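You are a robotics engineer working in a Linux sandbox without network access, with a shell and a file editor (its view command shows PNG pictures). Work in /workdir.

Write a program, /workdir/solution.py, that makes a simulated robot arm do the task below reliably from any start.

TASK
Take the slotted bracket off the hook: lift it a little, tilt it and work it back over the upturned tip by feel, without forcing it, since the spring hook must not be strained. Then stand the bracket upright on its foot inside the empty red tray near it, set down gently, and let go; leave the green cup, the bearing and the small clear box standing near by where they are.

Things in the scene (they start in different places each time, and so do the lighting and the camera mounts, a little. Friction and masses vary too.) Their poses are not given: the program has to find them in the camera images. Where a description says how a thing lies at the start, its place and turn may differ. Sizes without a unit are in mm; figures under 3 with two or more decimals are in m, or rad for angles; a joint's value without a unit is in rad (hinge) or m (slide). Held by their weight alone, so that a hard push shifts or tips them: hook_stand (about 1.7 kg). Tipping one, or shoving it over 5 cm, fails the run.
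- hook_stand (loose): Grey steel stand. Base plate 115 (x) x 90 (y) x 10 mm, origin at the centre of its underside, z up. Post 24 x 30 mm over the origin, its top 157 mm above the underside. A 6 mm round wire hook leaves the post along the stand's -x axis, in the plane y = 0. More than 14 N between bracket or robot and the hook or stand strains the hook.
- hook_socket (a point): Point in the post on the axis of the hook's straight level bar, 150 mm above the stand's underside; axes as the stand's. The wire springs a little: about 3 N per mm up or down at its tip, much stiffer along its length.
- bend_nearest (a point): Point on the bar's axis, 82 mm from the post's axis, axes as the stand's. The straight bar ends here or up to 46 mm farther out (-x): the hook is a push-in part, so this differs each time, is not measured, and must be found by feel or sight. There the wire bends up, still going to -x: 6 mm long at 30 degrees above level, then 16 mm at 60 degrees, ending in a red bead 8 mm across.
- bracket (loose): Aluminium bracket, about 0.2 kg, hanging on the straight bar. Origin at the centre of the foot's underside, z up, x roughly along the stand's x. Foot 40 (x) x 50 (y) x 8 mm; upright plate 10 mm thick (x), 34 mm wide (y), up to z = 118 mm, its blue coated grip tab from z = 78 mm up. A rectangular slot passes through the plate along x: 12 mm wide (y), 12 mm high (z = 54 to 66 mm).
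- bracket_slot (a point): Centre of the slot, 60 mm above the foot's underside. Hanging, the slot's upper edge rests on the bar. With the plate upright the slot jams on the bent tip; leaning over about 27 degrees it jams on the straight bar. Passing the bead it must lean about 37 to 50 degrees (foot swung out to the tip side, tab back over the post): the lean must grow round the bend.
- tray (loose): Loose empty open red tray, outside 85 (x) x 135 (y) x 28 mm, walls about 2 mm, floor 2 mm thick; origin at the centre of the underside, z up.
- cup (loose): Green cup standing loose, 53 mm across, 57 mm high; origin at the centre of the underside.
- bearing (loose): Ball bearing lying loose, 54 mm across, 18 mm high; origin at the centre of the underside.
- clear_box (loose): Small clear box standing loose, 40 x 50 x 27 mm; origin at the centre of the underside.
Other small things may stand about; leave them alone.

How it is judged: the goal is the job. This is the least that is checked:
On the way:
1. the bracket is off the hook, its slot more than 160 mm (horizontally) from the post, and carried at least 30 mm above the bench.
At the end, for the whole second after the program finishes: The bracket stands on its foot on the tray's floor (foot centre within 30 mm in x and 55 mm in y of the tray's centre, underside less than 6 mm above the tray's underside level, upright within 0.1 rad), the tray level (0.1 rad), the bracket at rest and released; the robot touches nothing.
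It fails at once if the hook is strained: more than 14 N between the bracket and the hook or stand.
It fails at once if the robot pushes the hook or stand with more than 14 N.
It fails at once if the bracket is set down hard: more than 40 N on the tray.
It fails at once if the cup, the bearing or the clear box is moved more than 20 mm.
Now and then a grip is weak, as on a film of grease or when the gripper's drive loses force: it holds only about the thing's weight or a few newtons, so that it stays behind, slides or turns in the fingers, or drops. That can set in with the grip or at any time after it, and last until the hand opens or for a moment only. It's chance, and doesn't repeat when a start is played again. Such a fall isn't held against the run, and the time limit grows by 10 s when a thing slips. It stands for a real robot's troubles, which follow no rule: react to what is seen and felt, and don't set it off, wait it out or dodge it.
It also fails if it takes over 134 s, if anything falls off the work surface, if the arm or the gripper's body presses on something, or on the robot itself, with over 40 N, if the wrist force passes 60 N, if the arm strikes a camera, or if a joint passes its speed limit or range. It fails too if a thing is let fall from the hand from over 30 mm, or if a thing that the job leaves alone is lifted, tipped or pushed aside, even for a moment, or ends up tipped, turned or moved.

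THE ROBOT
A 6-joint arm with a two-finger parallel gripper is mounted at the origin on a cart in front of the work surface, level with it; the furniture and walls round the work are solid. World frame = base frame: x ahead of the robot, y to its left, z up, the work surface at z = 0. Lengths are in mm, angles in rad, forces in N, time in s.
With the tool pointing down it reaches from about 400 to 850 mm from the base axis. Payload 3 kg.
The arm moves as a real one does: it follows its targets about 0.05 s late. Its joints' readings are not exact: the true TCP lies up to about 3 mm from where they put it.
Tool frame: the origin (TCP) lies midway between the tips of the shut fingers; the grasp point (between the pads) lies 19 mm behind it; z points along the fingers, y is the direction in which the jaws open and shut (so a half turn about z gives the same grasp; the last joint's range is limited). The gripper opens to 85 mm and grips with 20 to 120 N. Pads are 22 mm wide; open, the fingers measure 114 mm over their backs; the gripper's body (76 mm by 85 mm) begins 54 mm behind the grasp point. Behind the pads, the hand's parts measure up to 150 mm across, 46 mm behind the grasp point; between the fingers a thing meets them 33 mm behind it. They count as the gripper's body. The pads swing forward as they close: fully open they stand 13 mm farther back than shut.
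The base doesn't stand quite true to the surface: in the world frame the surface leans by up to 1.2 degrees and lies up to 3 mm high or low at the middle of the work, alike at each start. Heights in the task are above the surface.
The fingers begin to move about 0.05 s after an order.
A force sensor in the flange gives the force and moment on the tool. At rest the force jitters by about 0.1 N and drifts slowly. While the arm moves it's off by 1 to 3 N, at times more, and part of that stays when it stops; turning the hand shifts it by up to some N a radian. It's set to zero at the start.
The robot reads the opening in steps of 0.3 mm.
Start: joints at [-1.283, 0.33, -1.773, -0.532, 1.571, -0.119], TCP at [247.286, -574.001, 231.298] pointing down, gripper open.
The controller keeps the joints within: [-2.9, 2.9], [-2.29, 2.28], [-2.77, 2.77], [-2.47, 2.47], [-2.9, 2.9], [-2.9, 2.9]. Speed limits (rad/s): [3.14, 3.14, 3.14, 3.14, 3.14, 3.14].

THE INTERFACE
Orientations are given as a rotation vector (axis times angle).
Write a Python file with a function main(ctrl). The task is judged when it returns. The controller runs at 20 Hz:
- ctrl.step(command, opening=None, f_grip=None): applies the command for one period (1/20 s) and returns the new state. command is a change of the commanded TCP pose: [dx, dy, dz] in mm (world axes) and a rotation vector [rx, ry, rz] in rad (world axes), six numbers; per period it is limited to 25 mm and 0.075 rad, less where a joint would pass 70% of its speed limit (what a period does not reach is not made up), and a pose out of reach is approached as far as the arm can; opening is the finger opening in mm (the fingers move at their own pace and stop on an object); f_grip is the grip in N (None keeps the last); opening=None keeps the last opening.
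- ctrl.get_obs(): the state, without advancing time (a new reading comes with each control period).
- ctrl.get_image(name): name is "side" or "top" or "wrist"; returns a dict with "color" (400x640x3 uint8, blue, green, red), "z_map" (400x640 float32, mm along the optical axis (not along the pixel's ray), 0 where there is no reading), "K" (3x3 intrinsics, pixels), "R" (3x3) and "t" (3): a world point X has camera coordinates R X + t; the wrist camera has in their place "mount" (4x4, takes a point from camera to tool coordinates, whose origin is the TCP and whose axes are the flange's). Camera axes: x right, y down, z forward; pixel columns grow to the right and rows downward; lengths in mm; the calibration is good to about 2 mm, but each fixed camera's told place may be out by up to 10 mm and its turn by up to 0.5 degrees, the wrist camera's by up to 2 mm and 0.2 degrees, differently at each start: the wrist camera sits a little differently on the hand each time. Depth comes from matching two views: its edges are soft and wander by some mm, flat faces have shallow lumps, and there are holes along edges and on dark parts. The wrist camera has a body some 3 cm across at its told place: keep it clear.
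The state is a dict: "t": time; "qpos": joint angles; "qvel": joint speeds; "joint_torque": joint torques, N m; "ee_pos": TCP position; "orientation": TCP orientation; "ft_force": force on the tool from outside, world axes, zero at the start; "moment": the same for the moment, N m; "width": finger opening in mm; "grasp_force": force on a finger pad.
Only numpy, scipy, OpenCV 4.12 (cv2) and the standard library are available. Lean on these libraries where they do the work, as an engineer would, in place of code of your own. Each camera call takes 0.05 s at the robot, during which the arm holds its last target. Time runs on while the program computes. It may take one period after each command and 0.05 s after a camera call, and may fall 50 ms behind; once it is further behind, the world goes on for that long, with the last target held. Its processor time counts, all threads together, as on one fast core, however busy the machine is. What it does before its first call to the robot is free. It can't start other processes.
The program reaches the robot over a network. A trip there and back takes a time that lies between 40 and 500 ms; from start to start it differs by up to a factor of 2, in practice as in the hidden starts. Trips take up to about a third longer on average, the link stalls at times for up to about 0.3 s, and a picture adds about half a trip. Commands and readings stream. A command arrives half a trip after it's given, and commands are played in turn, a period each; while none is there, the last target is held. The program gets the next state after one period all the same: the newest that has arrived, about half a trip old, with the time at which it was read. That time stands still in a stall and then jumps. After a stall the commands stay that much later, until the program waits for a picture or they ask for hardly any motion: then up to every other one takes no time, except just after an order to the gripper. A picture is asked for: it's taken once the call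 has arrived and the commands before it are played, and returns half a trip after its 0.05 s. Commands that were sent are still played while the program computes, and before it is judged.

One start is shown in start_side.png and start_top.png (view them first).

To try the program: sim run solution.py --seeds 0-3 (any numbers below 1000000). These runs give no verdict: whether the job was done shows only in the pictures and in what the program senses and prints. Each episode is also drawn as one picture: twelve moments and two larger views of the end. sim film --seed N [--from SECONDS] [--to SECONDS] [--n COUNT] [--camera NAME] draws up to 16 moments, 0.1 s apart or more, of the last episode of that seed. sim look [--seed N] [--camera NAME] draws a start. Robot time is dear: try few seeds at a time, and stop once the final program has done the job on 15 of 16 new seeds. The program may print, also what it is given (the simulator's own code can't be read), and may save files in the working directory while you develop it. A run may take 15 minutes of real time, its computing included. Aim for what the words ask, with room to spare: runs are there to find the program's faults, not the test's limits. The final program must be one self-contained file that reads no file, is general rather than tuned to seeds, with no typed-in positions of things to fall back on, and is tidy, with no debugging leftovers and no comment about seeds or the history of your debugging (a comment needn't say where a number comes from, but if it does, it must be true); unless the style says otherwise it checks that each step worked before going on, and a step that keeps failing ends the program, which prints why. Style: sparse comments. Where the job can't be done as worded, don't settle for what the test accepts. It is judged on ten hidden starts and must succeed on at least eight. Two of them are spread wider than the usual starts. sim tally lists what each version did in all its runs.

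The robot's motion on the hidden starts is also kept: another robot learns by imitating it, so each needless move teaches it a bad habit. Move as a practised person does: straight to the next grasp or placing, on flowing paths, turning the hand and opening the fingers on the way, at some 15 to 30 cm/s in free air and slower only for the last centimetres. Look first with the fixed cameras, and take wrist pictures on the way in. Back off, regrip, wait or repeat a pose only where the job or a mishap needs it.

View /workdir/start_side.png

View /workdir/start_top.png

```bash
cd /workdir; ls -la; sim --help; sim run --help; sim look --help; sim film --help; nproc; python3 -c "import numpy, scipy, cv2; print(numpy.__version__, scipy.__version__)"; python3 -c "import matplotlib"
```

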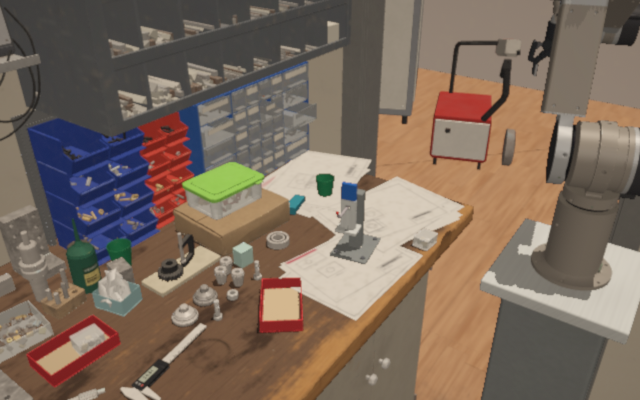

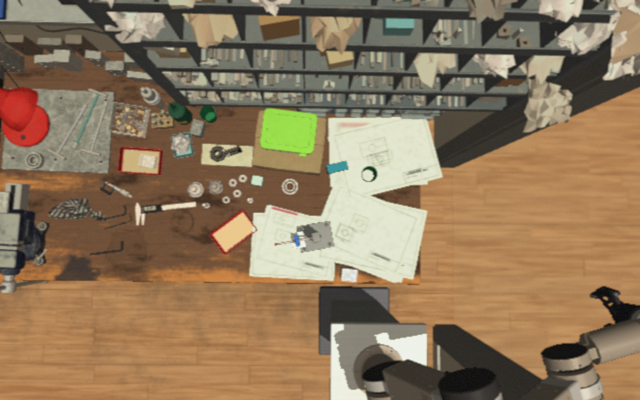

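```text
total 680
drwxr-xr-x  3 agent agent   4096 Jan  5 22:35 .
drwxr-xr-x 23 root  root    4096 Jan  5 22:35 ..
drwxr-xr-x  2 agent agent   4096 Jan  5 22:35 pics
-rw-r--r--  1 agent agent 306082 Jan  1  1970 start_side.png
-rw-r--r--  1 agent agent 372829 Jan  1  1970 start_top.png
usage: sim [-h] {run,look,film,tally} ...

positional arguments:
  {run,look,film,tally}

options:
  -h, --help            show this help message and exit
usage: sim run [-h] [--seeds SEEDS] [--film] program

positional arguments:
  program

options:
  -h, --help     show this help message and exit
  --seeds SEEDS
  --film
usage: sim look [-h] [--seed SEED] [--camera CAMERA]

options:
  -h, --help       show this help message and exit
  --seed SEED
  --camera CAMERA
usage: sim film [-h] [--seed SEED] [--from START] [--to STOP] [--n N]
                [--camera CAMERA]

options:
  -h, --help       show this help message and exit
  --seed SEED
  --from START
  --to STOP
  --n N
  --camera CAMERA
4
2.3.5 1.16.1
Traceback (most recent call last):
  File "<string>", line 1, in <module>
    import matplotlib
ModuleNotFoundError: No module named 'matplotlib'
```

```bash
cd /workdir; mkdir -p d; cat > cap.py <<'E'
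import numpy as np, pickle, time, os
def main(ctrl):
    o=ctrl.get_obs(); print(o)
    d={'obs':o}
    for n in ('top','side','wrist'):
        d[n]=ctrl.get_image(n); print(ctrl.get_obs()['t'])
    k=int(abs(d['top']['t'][0])*1000)%100000
    print(k,{n:{a:b for a,b in d[n].items() if a not in('color','z_map')} for n in ('top','side','wrist')})
    pickle.dump(d,open(f'd/cap_{k}.pkl','wb'))
E
time sim run cap.py --seeds 0-7; ls d pics
```

```text
seed 0: ran (2.65 s)
  peaks (forces smoothed over 0.04 s; joint_speed as a share of its limit): {'wrist_N': 0.03, 'joint_speed': 0.0}
  printed:
    {'t': 0.0, 'qpos': array([-1.28309014,  0.33038294, -1.77327927, -0.53167048,  1.57079881,
           -0.11900478]), 'qvel': array([ 0.00158173, -0.00077618, -0.00325153, -0.00062331, -0.0025083 ,
           -0.0003817 ]), 'joint_torque': array([ 1.24143963e-01, -4.90391153e+01,  2.30954851e+01, -5.65072523e+00,
            4.80705353e-03,  2.96125112e-03]), 'ee_pos': array([ 247.16468359, -573.79030873,  230.73062781]), 'orientation': array([-2.62365667e+00,  1.72660708e+00,  1.43202866e-03]), 'ft_force': array([0., 0., 0.]), 'moment': array([-3.86736481e-05, -5.44150584e-04,  3.29162347e-04]), 'grasp_force': 0.0, 'width': 85.488}
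    0.2667
    0.7833
    1.2083
    40447 {'top': {'K': array([[430.36505614,   0.        , 317.04832257],
           [  0.        , 430.36505614, 201.4962215 ],
           [  0.        ,   0.        ,   1.        ]]), 'R': array([[-1.82486268e-04, -9.99973455e-01, -7.28396080e-03],
           [-9.98552446e-01,  5.73995494e-04, -5.37836705e-02],
           [ 5.37864238e-02,  7.26360209e-03, -9.98526044e-01]]), 't': array([ 240.44763465,  545.78818089, 1399.64909844])}, 'side': {'K': array([[565.26788183,   0.        , 321.18419263],
           [  0.        , 565.26788183, 195.89482564],
           [  0.        ,   0.        ,   1.        ]]), 'R': array([[-0.83771046, -0.54602123, -0.01009995],
           [-0.26204698,  0.41812322, -0.86977259],
           [ 0.47913732, -0.72597093, -0.49334941]]), 't': array([ 550.87874426,  140.32938807, 1290.25574316])}, 'wrist': {'K': array([[333.30084151,   0.        , 318.43206021],
           [  0.        , 333.30084151, 199.17911034],
           [  0.        ,   0.        ,   1.        ]]), 'mount': array([[ 5.92302307e-04, -9.45423128e-01, -3.25844684e-01,
             8.39870779e+01],
           [ 9.99999486e-01,  2.92026228e-04,  9.70442878e-04,
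            -1.95175089e+01],
           [-8.22323947e-04, -3.25845092e-01,  9.45422815e-01,
            -1.42417213e+02],
           [ 0.00000000e+00,  0.00000000e+00,  0.00000000e+00,
             1.00000000e+00]])}}
seed 1: ran (2.98 s)
  peaks (forces smoothed over 0.04 s; joint_speed as a share of its limit): {'wrist_N': 0.03, 'joint_speed': 0.0}
  printed:
    {'t': 0.0, 'qpos': array([-1.28308792,  0.33038498, -1.77328236, -0.53167269,  1.57079944,
           -0.11899891]), 'qvel': array([-0.0004985 ,  0.00069024, -0.00280785,  0.00050348,  0.00328033,
            0.00224307]), 'joint_torque': array([ 1.25751469e-01, -4.90488359e+01,  2.30991540e+01, -5.64962436e+00,
            1.29985463e-02,  6.89920116e-03]), 'ee_pos': array([ 247.16586973, -573.78896509,  230.72832195]), 'orientation': array([-2.62365155e+00,  1.72661057e+00,  1.43490081e-03]), 'ft_force': array([0., 0., 0.]), 'moment': array([0.00630701, 0.00420443, 0.00237655]), 'grasp_force': 0.0, 'width': 85.488}
    0.375
    1.0
    1.5333
    37027 {'top': {'K': array([[430.36505614,   0.        , 317.04832257],
           [  0.        , 430.36505614, 201.4962215 ],
           [  0.        ,   0.        ,   1.        ]]), 'R': array([[-0.01916995, -0.99980297, -0.00515151],
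           [-0.99937902,  0.01931367, -0.02947137],
           [ 0.02956505,  0.00458335, -0.99955235]]), 't': array([ 237.02763841,  501.85080818, 1405.61538463])}, 'side': {'K': array([[565.26788183,   0.        , 321.18419263],
           [  0.        , 565.26788183, 195.89482564],
           [  0.        ,   0.        ,   1.        ]]), 'R': array([[-0.84785278, -0.53022494, -0.00268021],
           [-0.26801359,  0.43291596, -0.86066979],
           [ 0.45750889, -0.72900294, -0.50915649]]), 't': array([ 542.92109638,  138.41018188, 1310.32358171])}, 'wrist': {'K': array([[333.30084151,   0.        , 318.43206021],
           [  0.        , 333.30084151, 199.17911034],
           [  0.        ,   0.        ,   1.        ]]), 'mount': array([[ 5.92302307e-04, -9.45423128e-01, -3.25844684e-01,
             8.39871028e+01],
           [ 9.99999486e-01,  2.92026228e-04,  9.70442878e-04,
            -1.95179111e+01],
           [-8.22323947e-04, -3.25845092e-01,  9.45422815e-01,
            -1.42417017e+02],
           [ 0.00000000e+00,  0.00000000e+00,  0.00000000e+00,
             1.00000000e+00]])}}
seed 2: ran (3.13 s)
  peaks (forces smoothed over 0.04 s; joint_speed as a share of its limit): {'wrist_N': 0.03, 'joint_speed': 0.0}
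  printed:
    {'t': 0.0, 'qpos': array([-1.28308493,  0.33038505, -1.77328093, -0.53167069,  1.57079703,
           -0.11899713]), 'qvel': array([-0.00087363, -0.00118792,  0.0016739 ,  0.00171403,  0.00182273,
           -0.00259363]), 'joint_torque': array([ 1.24170593e-01, -4.90553702e+01,  2.30951954e+01, -5.65087301e+00,
            5.47968498e-03, -5.34363507e-03]), 'ee_pos': array([ 247.16708491, -573.78847277,  230.72852867]), 'orientation': array([-2.62365378e+00,  1.72660977e+00,  1.43813036e-03]), 'ft_force': array([0., 0., 0.]), 'moment': array([-9.68198312e-05,  9.16271441e-04,  6.90954294e-04]), 'grasp_force': 0.0, 'width': 85.488}
    0.4167
    1.0167
    1.6583
    45037 {'top': {'K': array([[430.36505614,   0.        , 317.04832257],
           [  0.        , 430.36505614, 201.4962215 ],
           [  0.        ,   0.        ,   1.        ]]), 'R': array([[-0.0301253 , -0.99944834, -0.01398132],
           [-0.99812246,  0.03082574, -0.05292762],
           [ 0.05332941,  0.01236061, -0.99850047]]), 't': array([ 245.03708991,  524.19150813, 1425.30422247])}, 'side': {'K': array([[565.26788183,   0.        , 321.18419263],
           [  0.        , 565.26788183, 195.89482564],
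           [  0.        ,   0.        ,   1.        ]]), 'R': array([[-0.83286417, -0.55295789, -0.02397601],
           [-0.2603765 ,  0.42966869, -0.86463223],
           [ 0.48840696, -0.71387842, -0.50183289]]), 't': array([ 591.73254687,  145.15257399, 1282.84018979])}, 'wrist': {'K': array([[333.30084151,   0.        , 318.43206021],
           [  0.        , 333.30084151, 199.17911034],
           [  0.        ,   0.        ,   1.        ]]), 'mount': array([[ 5.92302307e-04, -9.45423128e-01, -3.25844684e-01,
             8.39871015e+01],
           [ 9.99999486e-01,  2.92026228e-04,  9.70442878e-04,
            -1.95178739e+01],
           [-8.22323947e-04, -3.25845092e-01,  9.45422815e-01,
            -1.42417034e+02],
           [ 0.00000000e+00,  0.00000000e+00,  0.00000000e+00,
             1.00000000e+00]])}}
seed 3: ran (2.59 s)
  peaks (forces smoothed over 0.04 s; joint_speed as a share of its limit): {'wrist_N': 0.03, 'joint_speed': 0.0}
  printed:
    {'t': 0.0, 'qpos': array([-1.28308708,  0.33038465, -1.77328315, -0.53167094,  1.57080243,
           -0.11900008]), 'qvel': array([-1.36903458e-03,  1.66296882e-03,  9.01531850e-05,  2.31284153e-03,
           -5.94288704e-04, -1.88720466e-03]), 'joint_torque': array([ 1.17966275e-01, -4.90663484e+01,  2.30935254e+01, -5.64255651e+00,
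            8.97773524e-03, -1.06694605e-03]), 'ee_pos': array([ 247.16680297, -573.7879064 ,  230.72772019]), 'orientation': array([-2.62365017e+00,  1.72660591e+00,  1.43453250e-03]), 'ft_force': array([0., 0., 0.]), 'moment': array([-0.00496516,  0.00077768,  0.00378507]), 'grasp_force': 0.0, 'width': 85.488}
    0.2917
    0.7083
    1.175
    30163 {'top': {'K': array([[430.36505614,   0.        , 317.04832257],
           [  0.        , 430.36505614, 201.4962215 ],
           [  0.        ,   0.        ,   1.        ]]), 'R': array([[-0.01240233, -0.99988048, -0.00923104],
           [-0.99922713,  0.01273755, -0.03718736],
           [ 0.0373005 ,  0.0087627 , -0.99926567]]), 't': array([ 230.16394931,  520.12178718, 1427.86941972])}, 'side': {'K': array([[565.26788183,   0.        , 321.18419263],
           [  0.        , 565.26788183, 195.89482564],
           [  0.        ,   0.        ,   1.        ]]), 'R': array([[-0.81368509, -0.58058994,  0.02884257],
           [-0.31238929,  0.39488598, -0.86398958],
           [ 0.49023413, -0.71202555, -0.50268292]]), 't': array([ 564.67250997,  171.28479589, 1291.76965053])}, 'wrist': {'K': array([[333.30084151,   0.        , 318.43206021],
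           [  0.        , 333.30084151, 199.17911034],
           [  0.        ,   0.        ,   1.        ]]), 'mount': array([[ 5.92302307e-04, -9.45423128e-01, -3.25844684e-01,
             8.39871865e+01],
           [ 9.99999486e-01,  2.92026228e-04,  9.70442878e-04,
            -1.95175794e+01],
           [-8.22323947e-04, -3.25845092e-01,  9.45422815e-01,
            -1.42417053e+02],
           [ 0.00000000e+00,  0.00000000e+00,  0.00000000e+00,
             1.00000000e+00]])}}
seed 4: ran (2.56 s)
  peaks (forces smoothed over 0.04 s; joint_speed as a share of its limit): {'wrist_N': 0.03, 'joint_speed': 0.0}
  printed:
    {'t': 0.0, 'qpos': array([-1.28308739,  0.33038507, -1.77328156, -0.53166916,  1.5707999 ,
           -0.11900023]), 'qvel': array([-0.00025131,  0.00087229, -0.00109469, -0.00071408, -0.00138845,
            0.00033386]), 'joint_torque': array([ 1.22877817e-01, -4.90611218e+01,  2.30934922e+01, -5.64793335e+00,
           -1.14973080e-03, -4.06038397e-03]), 'ee_pos': array([ 247.16612975, -573.7883305 ,  230.72784884]), 'orientation': array([-2.62365132e+00,  1.72660696e+00,  1.43781657e-03]), 'ft_force': array([0., 0., 0.]), 'moment': array([ 0.00088078, -0.00164735,  0.00770881]), 'grasp_force': 0.0, 'width': 85.488}
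    0.3167
    0.6917
    1.1333
    38343 {'top': {'K': array([[430.36505614,   0.        , 317.04832257],
           [  0.        , 430.36505614, 201.4962215 ],
           [  0.        ,   0.        ,   1.        ]]), 'R': array([[-3.55340713e-02, -9.99365657e-01, -2.36921902e-03],
           [-9.97800372e-01,  3.56109696e-02, -5.59131151e-02],
           [ 5.59620171e-02,  3.77187000e-04, -9.98432827e-01]]), 't': array([ 238.34346674,  537.84575768, 1387.33927382])}, 'side': {'K': array([[565.26788183,   0.        , 321.18419263],
           [  0.        , 565.26788183, 195.89482564],
           [  0.        ,   0.        ,   1.        ]]), 'R': array([[-0.82314162, -0.56727575,  0.02522097],
           [-0.29928812,  0.39567758, -0.8682545 ],
           [ 0.48256035, -0.72224475, -0.49547758]]), 't': array([ 558.03124092,  182.62037727, 1299.79256791])}, 'wrist': {'K': array([[333.30084151,   0.        , 318.43206021],
           [  0.        , 333.30084151, 199.17911034],
           [  0.        ,   0.        ,   1.        ]]), 'mount': array([[ 5.92302307e-04, -9.45423128e-01, -3.25844684e-01,
             8.39870610e+01],
           [ 9.99999486e-01,  2.92026228e-04,  9.70442878e-04,
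            -1.95181144e+01],
           [-8.22323947e-04, -3.25845092e-01,  9.45422815e-01,
            -1.42416984e+02],
           [ 0.00000000e+00,  0.00000000e+00,  0.00000000e+00,
             1.00000000e+00]])}}
seed 5: ran (3.39 s)
  peaks (forces smoothed over 0.04 s; joint_speed as a share of its limit): {'wrist_N': 0.03, 'joint_speed': 0.0}
  printed:
    {'t': 0.0, 'qpos': array([-1.28308692,  0.33038272, -1.77328214, -0.53167432,  1.57080032,
           -0.11900302]), 'qvel': array([ 0.00089487,  0.00333473, -0.00170562, -0.00205623,  0.0009271 ,
           -0.000429  ]), 'joint_torque': array([ 1.23611056e-01, -4.90747080e+01,  2.30860673e+01, -5.64451670e+00,
           -3.13930500e-03,  3.44725048e-03]), 'ee_pos': array([ 247.16679552, -573.78919657,  230.73021464]), 'orientation': array([-2.62365761e+00,  1.72660496e+00,  1.42906337e-03]), 'ft_force': array([0., 0., 0.]), 'moment': array([-0.00741889, -0.0026093 , -0.00063293]), 'grasp_force': 0.0, 'width': 85.488}
    0.5417
    1.2167
    1.8667
    36115 {'top': {'K': array([[430.36505614,   0.        , 317.04832257],
           [  0.        , 430.36505614, 201.4962215 ],
           [  0.        ,   0.        ,   1.        ]]), 'R': array([[-0.02257668, -0.99972805, -0.00584151],
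           [-0.9977639 ,  0.02289922, -0.06279192],
           [ 0.06290861,  0.00441081, -0.99800954]]), 't': array([ 236.11587726,  528.32089188, 1415.44291437])}, 'side': {'K': array([[565.26788183,   0.        , 321.18419263],
           [  0.        , 565.26788183, 195.89482564],
           [  0.        ,   0.        ,   1.        ]]), 'R': array([[-0.84065471, -0.54122546, -0.01935634],
           [-0.26336799,  0.43978214, -0.85862039],
           [ 0.47321979, -0.71670543, -0.51224639]]), 't': array([ 571.17722279,  125.68085971, 1282.02199019])}, 'wrist': {'K': array([[333.30084151,   0.        , 318.43206021],
           [  0.        , 333.30084151, 199.17911034],
           [  0.        ,   0.        ,   1.        ]]), 'mount': array([[ 5.92302307e-04, -9.45423128e-01, -3.25844684e-01,
             8.39871106e+01],
           [ 9.99999486e-01,  2.92026228e-04,  9.70442878e-04,
            -1.95175920e+01],
           [-8.22323947e-04, -3.25845092e-01,  9.45422815e-01,
            -1.42417139e+02],
           [ 0.00000000e+00,  0.00000000e+00,  0.00000000e+00,
             1.00000000e+00]])}}
seed 6: ran (2.73 s)
  peaks (forces smoothed over 0.04 s; joint_speed as a share of its limit): {'wrist_N': 0.03, 'joint_speed': 0.0}
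  printed:
    {'t': 0.0, 'qpos': array([-1.28309034,  0.33038235, -1.77328222, -0.53167189,  1.57079629,
           -0.11899752]), 'qvel': array([-1.54875211e-03,  2.75352284e-03, -1.74401359e-05, -9.51603737e-04,
           -9.63743902e-04,  5.58286396e-04]), 'joint_torque': array([ 1.20572739e-01, -4.90619042e+01,  2.30947049e+01, -5.64098656e+00,
            1.25740676e-02,  3.31083663e-03]), 'ee_pos': array([ 247.16379423, -573.78975785,  230.72983684]), 'orientation': array([-2.62365133e+00,  1.72661760e+00,  1.43573052e-03]), 'ft_force': array([0., 0., 0.]), 'moment': array([ 0.00091762, -0.00496484,  0.00342344]), 'grasp_force': 0.0, 'width': 85.488}
    0.3083
    0.7333
    1.3
    2636 {'top': {'K': array([[430.36505614,   0.        , 317.04832257],
           [  0.        , 430.36505614, 201.4962215 ],
           [  0.        ,   0.        ,   1.        ]]), 'R': array([[ 0.02540742, -0.99962942, -0.00977212],
           [-0.99840327, -0.02488049, -0.05071365],
           [ 0.05045172,  0.01104502, -0.99866543]]), 't': array([ 202.63696299,  527.29759295, 1423.91743493])}, 'side': {'K': array([[565.26788183,   0.        , 321.18419263],
           [  0.        , 565.26788183, 195.89482564],
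           [  0.        ,   0.        ,   1.        ]]), 'R': array([[-8.25213576e-01, -5.64820456e-01, -6.37936881e-04],
           [-2.89072990e-01,  4.23310991e-01, -8.58629496e-01],
           [ 4.85241549e-01, -7.08368306e-01, -5.12596315e-01]]), 't': array([ 567.63748811,  147.00291461, 1297.17916264])}, 'wrist': {'K': array([[333.30084151,   0.        , 318.43206021],
           [  0.        , 333.30084151, 199.17911034],
           [  0.        ,   0.        ,   1.        ]]), 'mount': array([[ 5.92302307e-04, -9.45423128e-01, -3.25844684e-01,
             8.39871503e+01],
           [ 9.99999486e-01,  2.92026228e-04,  9.70442878e-04,
            -1.95178248e+01],
           [-8.22323947e-04, -3.25845092e-01,  9.45422815e-01,
            -1.42416995e+02],
           [ 0.00000000e+00,  0.00000000e+00,  0.00000000e+00,
             1.00000000e+00]])}}
seed 7: ran (2.69 s)
  peaks (forces smoothed over 0.04 s; joint_speed as a share of its limit): {'wrist_N': 0.03, 'joint_speed': 0.0}
  printed:
    {'t': 0.0, 'qpos': array([-1.28308952,  0.33038514, -1.77328269, -0.53167518,  1.57079992,
           -0.1190023 ]), 'qvel': array([-1.12209895e-03,  2.73591668e-04, -8.01110563e-05,  8.99584354e-04,
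            2.49433363e-03, -2.12054528e-03]), 'joint_torque': array([ 1.22685334e-01, -4.90535465e+01,  2.30886966e+01, -5.63391710e+00,
           -2.00345484e-04, -1.03128829e-02]), 'ee_pos': array([ 247.16517528, -573.78974295,  230.7286276 ]), 'orientation': array([-2.62365385e+00,  1.72660873e+00,  1.43202577e-03]), 'ft_force': array([0., 0., 0.]), 'moment': array([ 0.00585069, -0.0020393 , -0.00540196]), 'grasp_force': 0.0, 'width': 85.488}
    0.325
    0.8167
    1.2167
    8129 {'top': {'K': array([[430.36505614,   0.        , 317.04832257],
           [  0.        , 430.36505614, 201.4962215 ],
           [  0.        ,   0.        ,   1.        ]]), 'R': array([[-0.01387781, -0.99973657,  0.01828104],
           [-0.99913254,  0.01314689, -0.03951364],
           [ 0.0392629 , -0.01881355, -0.99905179]]), 't': array([ 208.12976714,  517.48789716, 1403.49742417])}, 'side': {'K': array([[565.26788183,   0.        , 321.18419263],
           [  0.        , 565.26788183, 195.89482564],
           [  0.        ,   0.        ,   1.        ]]), 'R': array([[-0.81737996, -0.57571419,  0.02105144],
           [-0.29707131,  0.38990044, -0.87162279],
           [ 0.49359764, -0.71870078, -0.48972498]]), 't': array([ 555.58727431,  174.5727605 , 1266.5245805 ])}, 'wrist': {'K': array([[333.30084151,   0.        , 318.43206021],
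           [  0.        , 333.30084151, 199.17911034],
           [  0.        ,   0.        ,   1.        ]]), 'mount': array([[ 5.92302307e-04, -9.45423128e-01, -3.25844684e-01,
             8.39872304e+01],
           [ 9.99999486e-01,  2.92026228e-04,  9.70442878e-04,
            -1.95184159e+01],
           [-8.22323947e-04, -3.25845092e-01,  9.45422815e-01,
            -1.42416656e+02],
           [ 0.00000000e+00,  0.00000000e+00,  0.00000000e+00,
             1.00000000e+00]])}}
8 run
d:
cap_2636.pkl
cap_30163.pkl
cap_36115.pkl
cap_37027.pkl
cap_38343.pkl
cap_40447.pkl
cap_45037.pkl
cap_8129.pkl

pics:

real	0m19.285s
user	0m0.023s
sys	0m0.004s
```

```bash
cd /workdir; i=0; for k in 40447 37027 45037 30163 38343 36115 2636 8129; do mv d/cap_$k.pkl d/c$i.pkl; i=$((i+1)); done
cat > v.py <<'E'
import numpy as np, pickle, cv2
T=[];S=[];Z=[]
for i in range(8):
    d=pickle.load(open(f'd/c{i}.pkl','rb'))
    T.append(cv2.resize(d['top']['color'][140:300,190:430],None,fx=2,fy=2,interpolation=cv2.INTER_CUBIC))
    S.append(cv2.resize(d['side']['color'][160:340,230:470],None,fx=2,fy=2,interpolation=cv2.INTER_CUBIC))
    if i<2:
      for n,sl in(('top',np.s_[140:300,190:430]),('side',np.s_[170:330,230:470])):
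        m=d[n];v,u=np.mgrid[:400,:640];z=m['z_map'];K=m['K']
        P=(np.stack([(u-K[0,2])/K[0,0]*z,(v-K[1,2])/K[1,1]*z,z],-1)-m['t'])@m['R']
        c=cv2.applyColorMap(np.clip((P[...,2]+20)*1.1,0,255).astype('u1'),cv2.COLORMAP_TURBO);c[z==0]=0
        Z.append(cv2.resize(np.hstack([m['color'][sl],c[sl]]),None,fx=3,fy=3,interpolation=0))
g=lambda T:np.vstack([np.hstack(T[:4]),np.hstack(T[4:])])
cv2.imwrite('a.png',np.vstack([g(T),g(S)]));cv2.imwrite('b.png',np.vstack(Z))
E
python3 v.py
```

View /workdir/a.png

View /workdir/b.png

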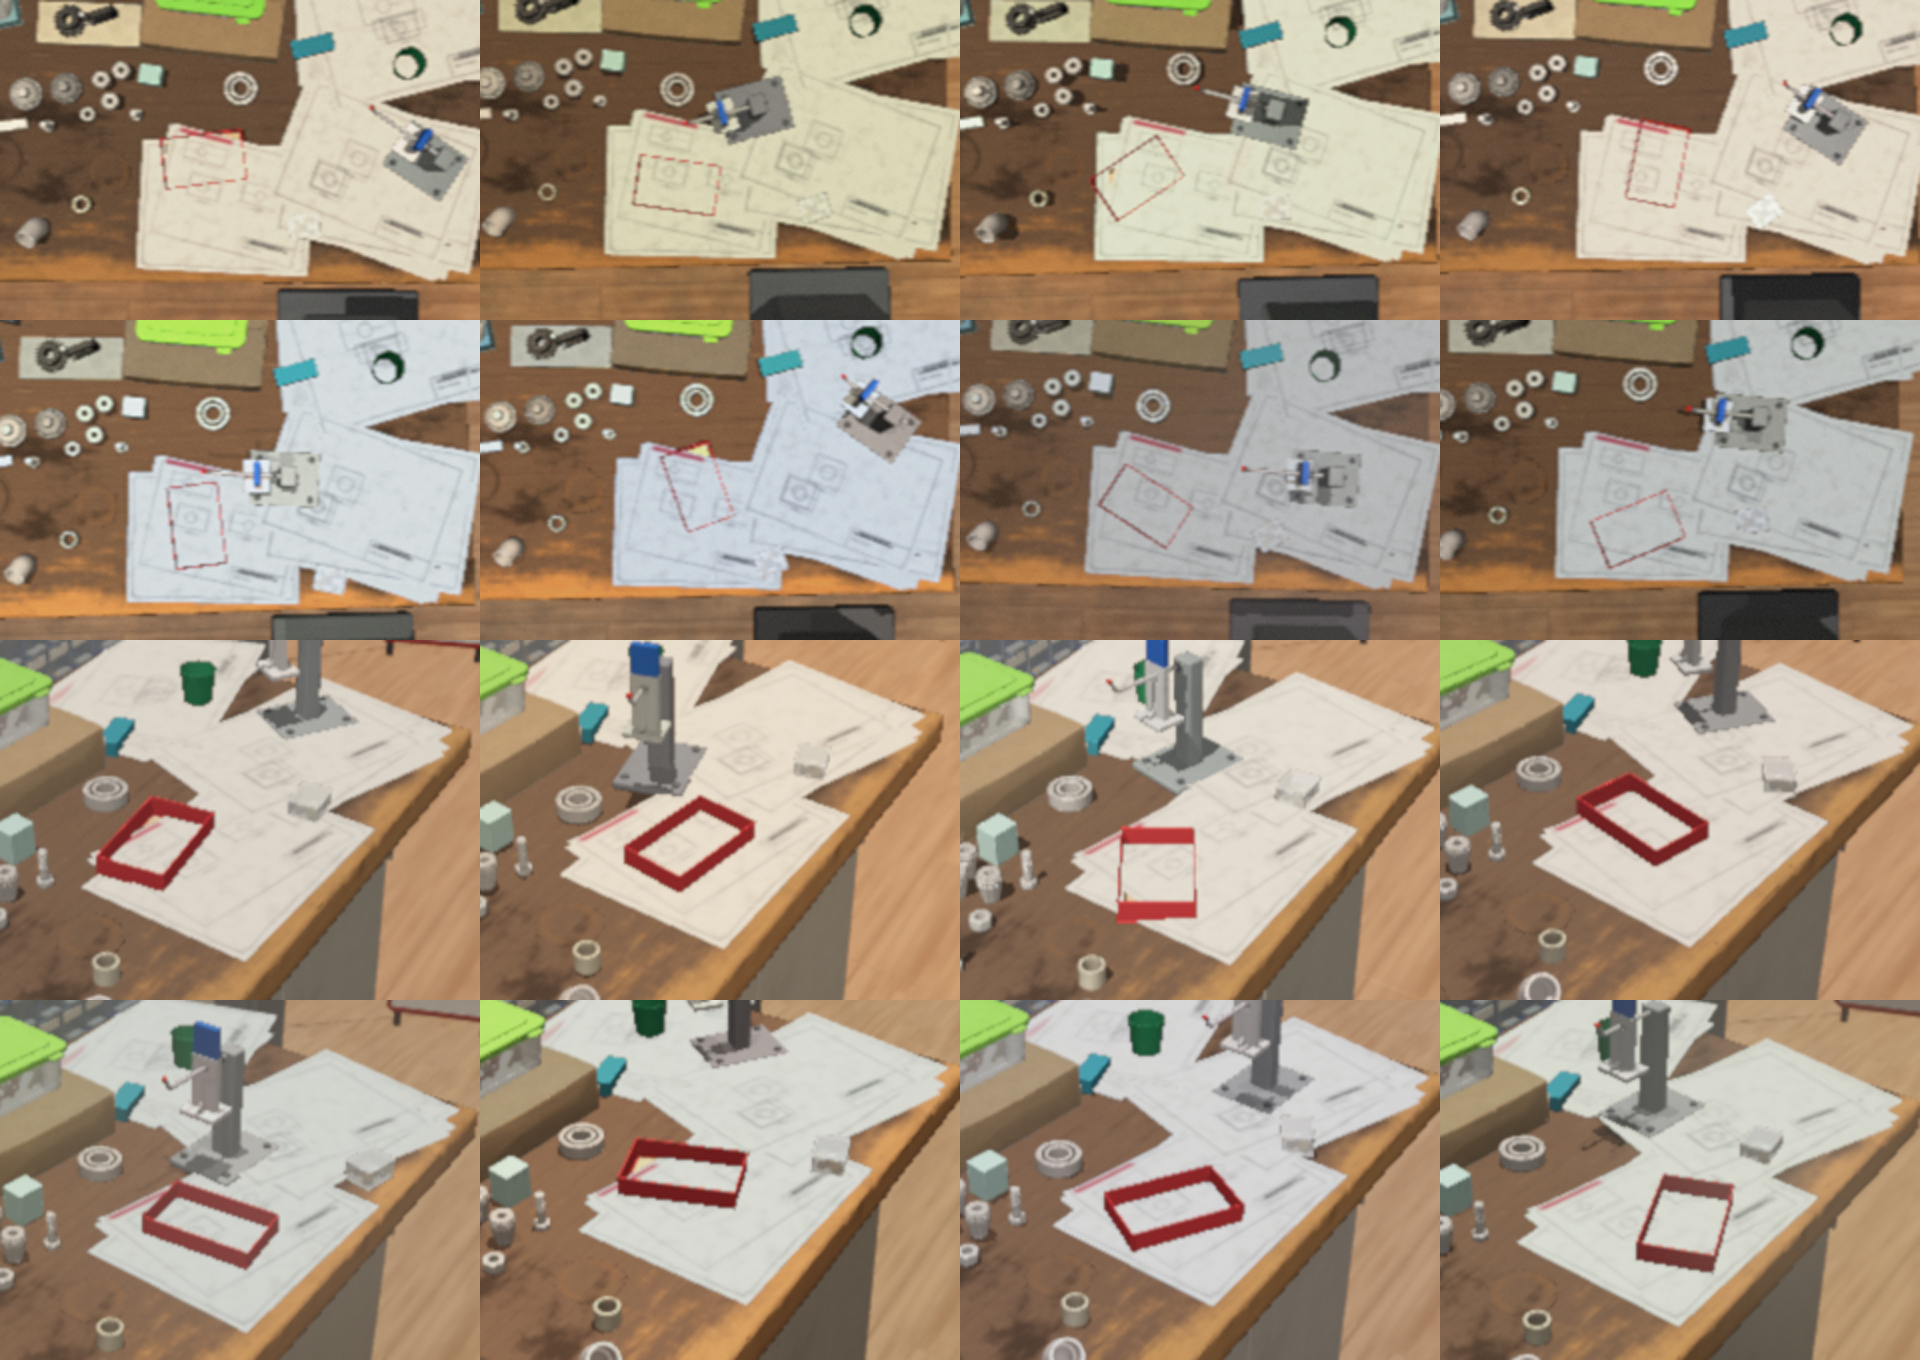

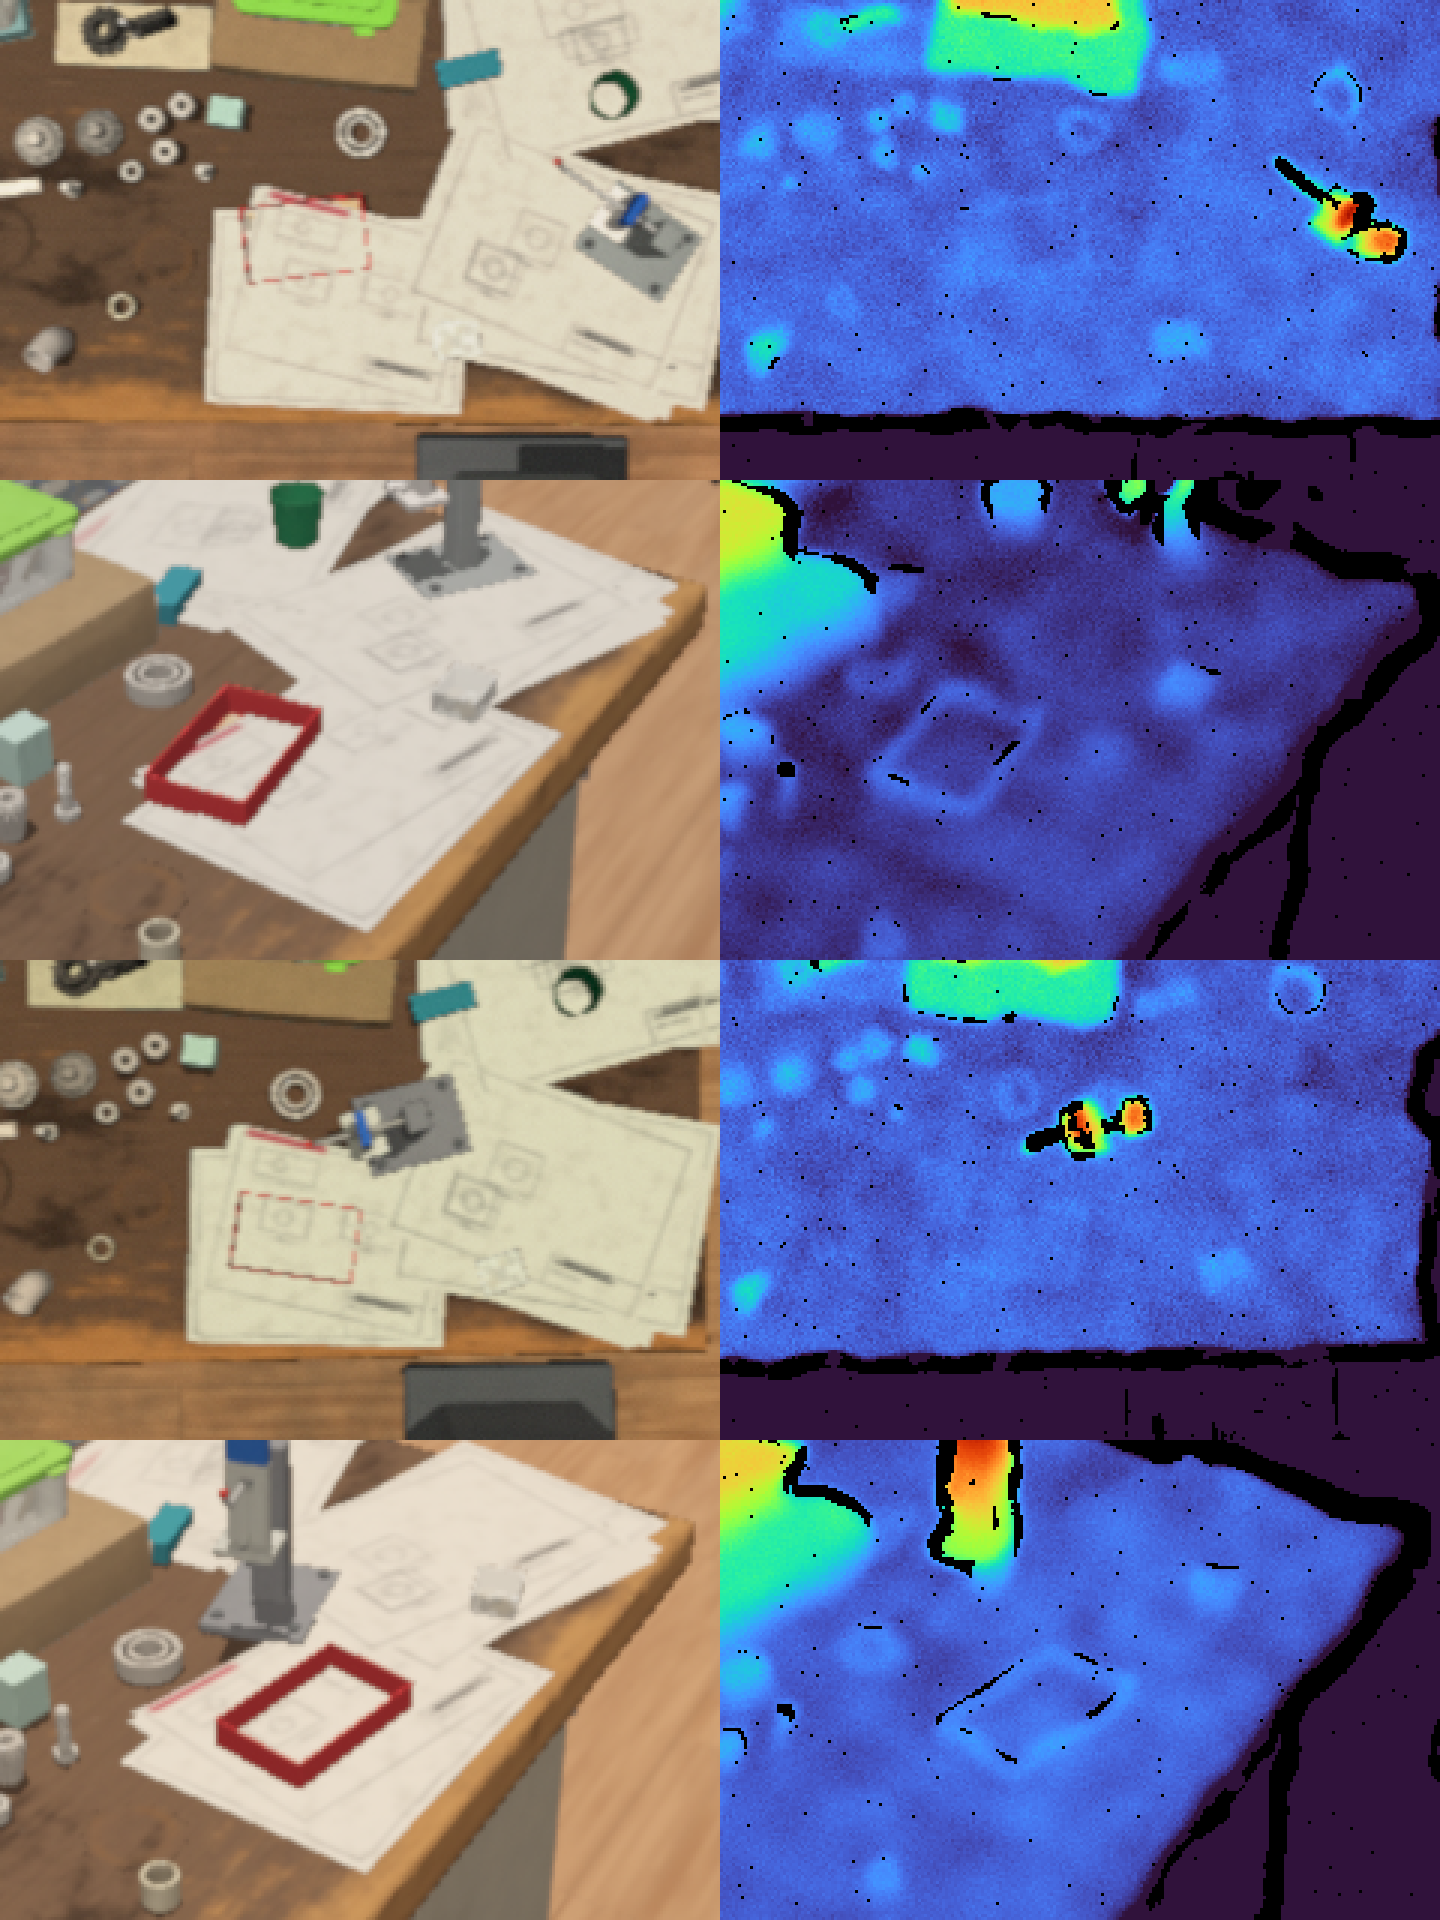

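```bash
cd /workdir; cat > cs.py <<'E'
import numpy as np
# u outward from bend, w up; slot axis (cos,sin)
a=np.radians
k1=np.array([6*np.cos(a(30)),3]);k2=k1+16*np.array([.5,np.sin(a(60))])
W=np.vstack([np.linspace([-40,0],[0,0],160),np.linspace([0,0],k1,24),np.linspace(k1,k2,64),k2]);r=np.full(len(W),3.);r[-1]=4
def clr(c,th):
    d=W-c[...,None,:];p=d@[np.cos(th),np.sin(th)];q=d@[-np.sin(th),np.cos(th)]
    def f(q):
        x=abs(p)-5;y=6-q
        return (np.hypot(np.maximum(x,0),np.maximum(y,0))+np.minimum(np.maximum(x,y),0)-r).min(-1)
    return f(q),f(-q)
if __name__=='__main__':
  for s in np.arange(-12,34,2.):
    out=[]
    for th in range(0,65,5):
        n=np.arange(-20,20,.05);c=s*np.array([np.cos(a(30)),.5])+n[:,None]*[-.5,np.cos(a(30))]
        m=np.minimum(*clr(c,a(th)));i=m.argmax();out.append((m[i],th,c[i]))
    b=max(out,key=lambda x:x[0])
    print(s,' '.join('%5.1f'%o[0] for o in out),'|',b[1],b[2].round(1))
E
python3 cs.py
cat > v2.py <<'E'
import numpy as np, pickle, cv2
for i in range(8):
    d=pickle.load(open(f'd/c{i}.pkl','rb'))
    m=d['top'];h=cv2.cvtColor(m['color'],cv2.COLOR_BGR2HSV)
    k=cv2.inRange(h,(102,110,60),(125,255,255));n,l,s,c=cv2.connectedComponentsWithStats(k)
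    C=-m['R'].T@m['t']
    for j in range(1,n):
        r=m['R'].T@np.linalg.solve(m['K'],[*c[j],1]);p=C+r*(195-C[2])/r[2]
        print(i,s[j,4],p.round(),np.median(h[l==j],0))
    m=d['side'];print(C.round(),(-m['R'].T@m['t']).round())
E
python3 v2.py
```

```text
-12.0   3.0   2.5   2.0   1.5   0.9   0.3  -0.3  -1.0  -1.6  -2.3  -3.0  -3.4  -4.0 | 0 [-13.9   0. ]
-10.0   3.0   2.5   2.0   1.5   0.9   0.3  -0.3  -1.0  -1.6  -2.3  -3.0  -3.4  -4.0 | 0 [-11.5  -0. ]
-8.0   3.0   2.5   2.0   1.5   0.9   0.3  -0.3  -1.0  -1.6  -2.3  -2.9  -3.4  -3.9 | 0 [-9.2 -0. ]
-6.0   3.0   2.5   2.0   1.5   0.9   0.3  -0.3  -0.9  -1.5  -2.1  -2.8  -3.3  -3.8 | 0 [-6.9 -0. ]
-4.0   2.5   2.6   2.1   1.6   1.1   0.7   0.1  -0.4  -1.0  -1.6  -2.2  -2.9  -3.3 | 5 [-4.6  0. ]
-2.0   1.8   2.0   2.3   1.9   1.5   1.1   0.7   0.1  -0.5  -1.1  -1.7  -2.4  -3.0 | 10 [-2.5  0.3]
0.0   0.8   1.1   1.4   1.8   1.9   1.6   1.2   0.7   0.1  -0.5  -1.1  -1.7  -2.2 | 20 [-0.6  1. ]
2.0  -0.2   0.2   0.6   1.0   1.4   1.9   1.7   1.3   0.7   0.2  -0.2  -0.7  -1.2 | 25 [1.3 1.8]
4.0  -1.2  -0.7  -0.2   0.2   0.7   1.3   1.7   1.9   1.4   1.0   0.6   0.2  -0.2 | 35 [3.  2.8]
6.0  -2.2  -1.7  -1.1  -0.5   0.1   0.7   1.2   1.6   1.9   1.8   1.4   1.1   0.8 | 40 [4.6 4. ]
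8.0  -2.9  -2.4  -1.7  -1.1  -0.5   0.1   0.7   1.1   1.5   1.9   2.3   2.0   1.8 | 50 [6.2 5.3]
10.0  -3.4  -2.9  -2.2  -1.6  -1.0  -0.4   0.1   0.7   1.1   1.6   2.1   2.6   2.5 | 55 [7.5 7. ]
12.0  -1.8  -3.5  -3.0  -2.5  -1.9  -1.3  -0.6   0.0   0.7   1.3   2.0   2.5   3.0 | 60 [8.7 9. ]
14.0  -0.1  -2.5  -3.1  -2.5  -2.0  -1.4  -0.8  -0.2   0.4   1.0   1.5   2.1   2.2 | 60 [ 9.8 11. ]
16.0   1.7  -0.7  -2.2  -1.8  -1.3  -0.8  -0.3   0.2   0.7   1.2   1.6   2.0   2.0 | 55 [10.8 13.4]
18.0   3.4   1.2  -1.2  -1.0  -0.6  -0.2   0.3   0.7   1.1   1.5   1.8   2.0   2.0 | 0 [25.6 -8.3]
20.0   5.1   3.0   0.7  -0.2   0.1   0.5   0.8   1.1   1.4   1.7   2.0   2.0   2.0 | 0 [27.3 -7.3]
22.0   6.9   4.8   2.6   0.6   0.8   1.1   1.3   1.6   1.8   2.0   2.0   2.0   2.0 | 0 [29.1 -6.3]
24.0   8.6   6.6   4.5   2.2   1.5   1.7   1.9   2.0   2.0   2.0   2.0   2.0   2.0 | 0 [30.8 -5.3]
26.0  10.3   8.4   6.3   4.2   2.1   2.1   2.1   2.1   2.1   2.1   2.2   2.2   2.4 | 0 [32.5 -4.3]
28.0  12.1  10.2   8.2   6.1   3.9   2.8   2.8   2.8   2.8   2.9   3.0   3.4   4.0 | 0 [34.2 -3.3]
30.0  13.8  12.0  10.1   8.0   5.9   3.9   3.9   3.9   4.0   4.1   4.6   5.2   5.8 | 0 [36.  -2.3]
32.0  15.5  13.8  12.0  10.0   7.8   5.5   5.3   5.4   5.5   5.8   6.5   7.1   7.6 | 0 [37.7 -1.3]
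0 128 [1114. 1165.  195.] [111.  137.5 122.5]
0 48 [513.  -2. 195.] [109.  187.5 151. ]
[ 470.  230. 1429.] [-120. 1179.  764.]
1 31 [516. 245. 195.] [108. 165. 173.]
[ 465.  221. 1421.] [-102. 1183.  788.]
2 36 [1127. 1169.  195.] [110.  152.5  88.5]
2 2 [831. 411. 195.] [118.5 111.5  81. ]
2 1 [831. 533. 195.] [103. 127.  76.]
2 7 [833. 513. 195.] [116. 113.  63.]
2 29 [557. 182. 195.] [110. 158. 176.]
[ 455.  211. 1454.] [ -96. 1181.  783.]
3 99 [1103. 1155.  195.] [111. 142. 117.]
3 35 [550.  51. 195.] [109. 161. 175.]
[ 469.  211. 1448.] [-120. 1180.  781.]
4 32 [493. 218. 195.] [109.  140.5 219. ]
[ 467.  219. 1416.] [-113. 1183.  789.]
5 140 [1115. 1156.  195.] [111. 160. 142.]
5 44 [821. 516. 195.] [115.  142.   97.5]
5 8 [821. 465. 195.] [116. 126. 112.]
5 35 [821. 428. 195.] [117. 132.  81.]
5 34 [596.  27. 195.] [109.  167.5 202. ]
[ 443.  218. 1447.] [ -93. 1173.  776.]
6 63 [1087. 1174.  195.] [112. 160. 125.]
6 32 [473.  82. 195.] [110.  143.5 186.5]
[ 449.  200. 1451.] [-119. 1177.  792.]
7 41 [560. 167. 195.] [110. 167. 173.]
[ 465.  228. 1419.] [-119. 1162.  761.]
```

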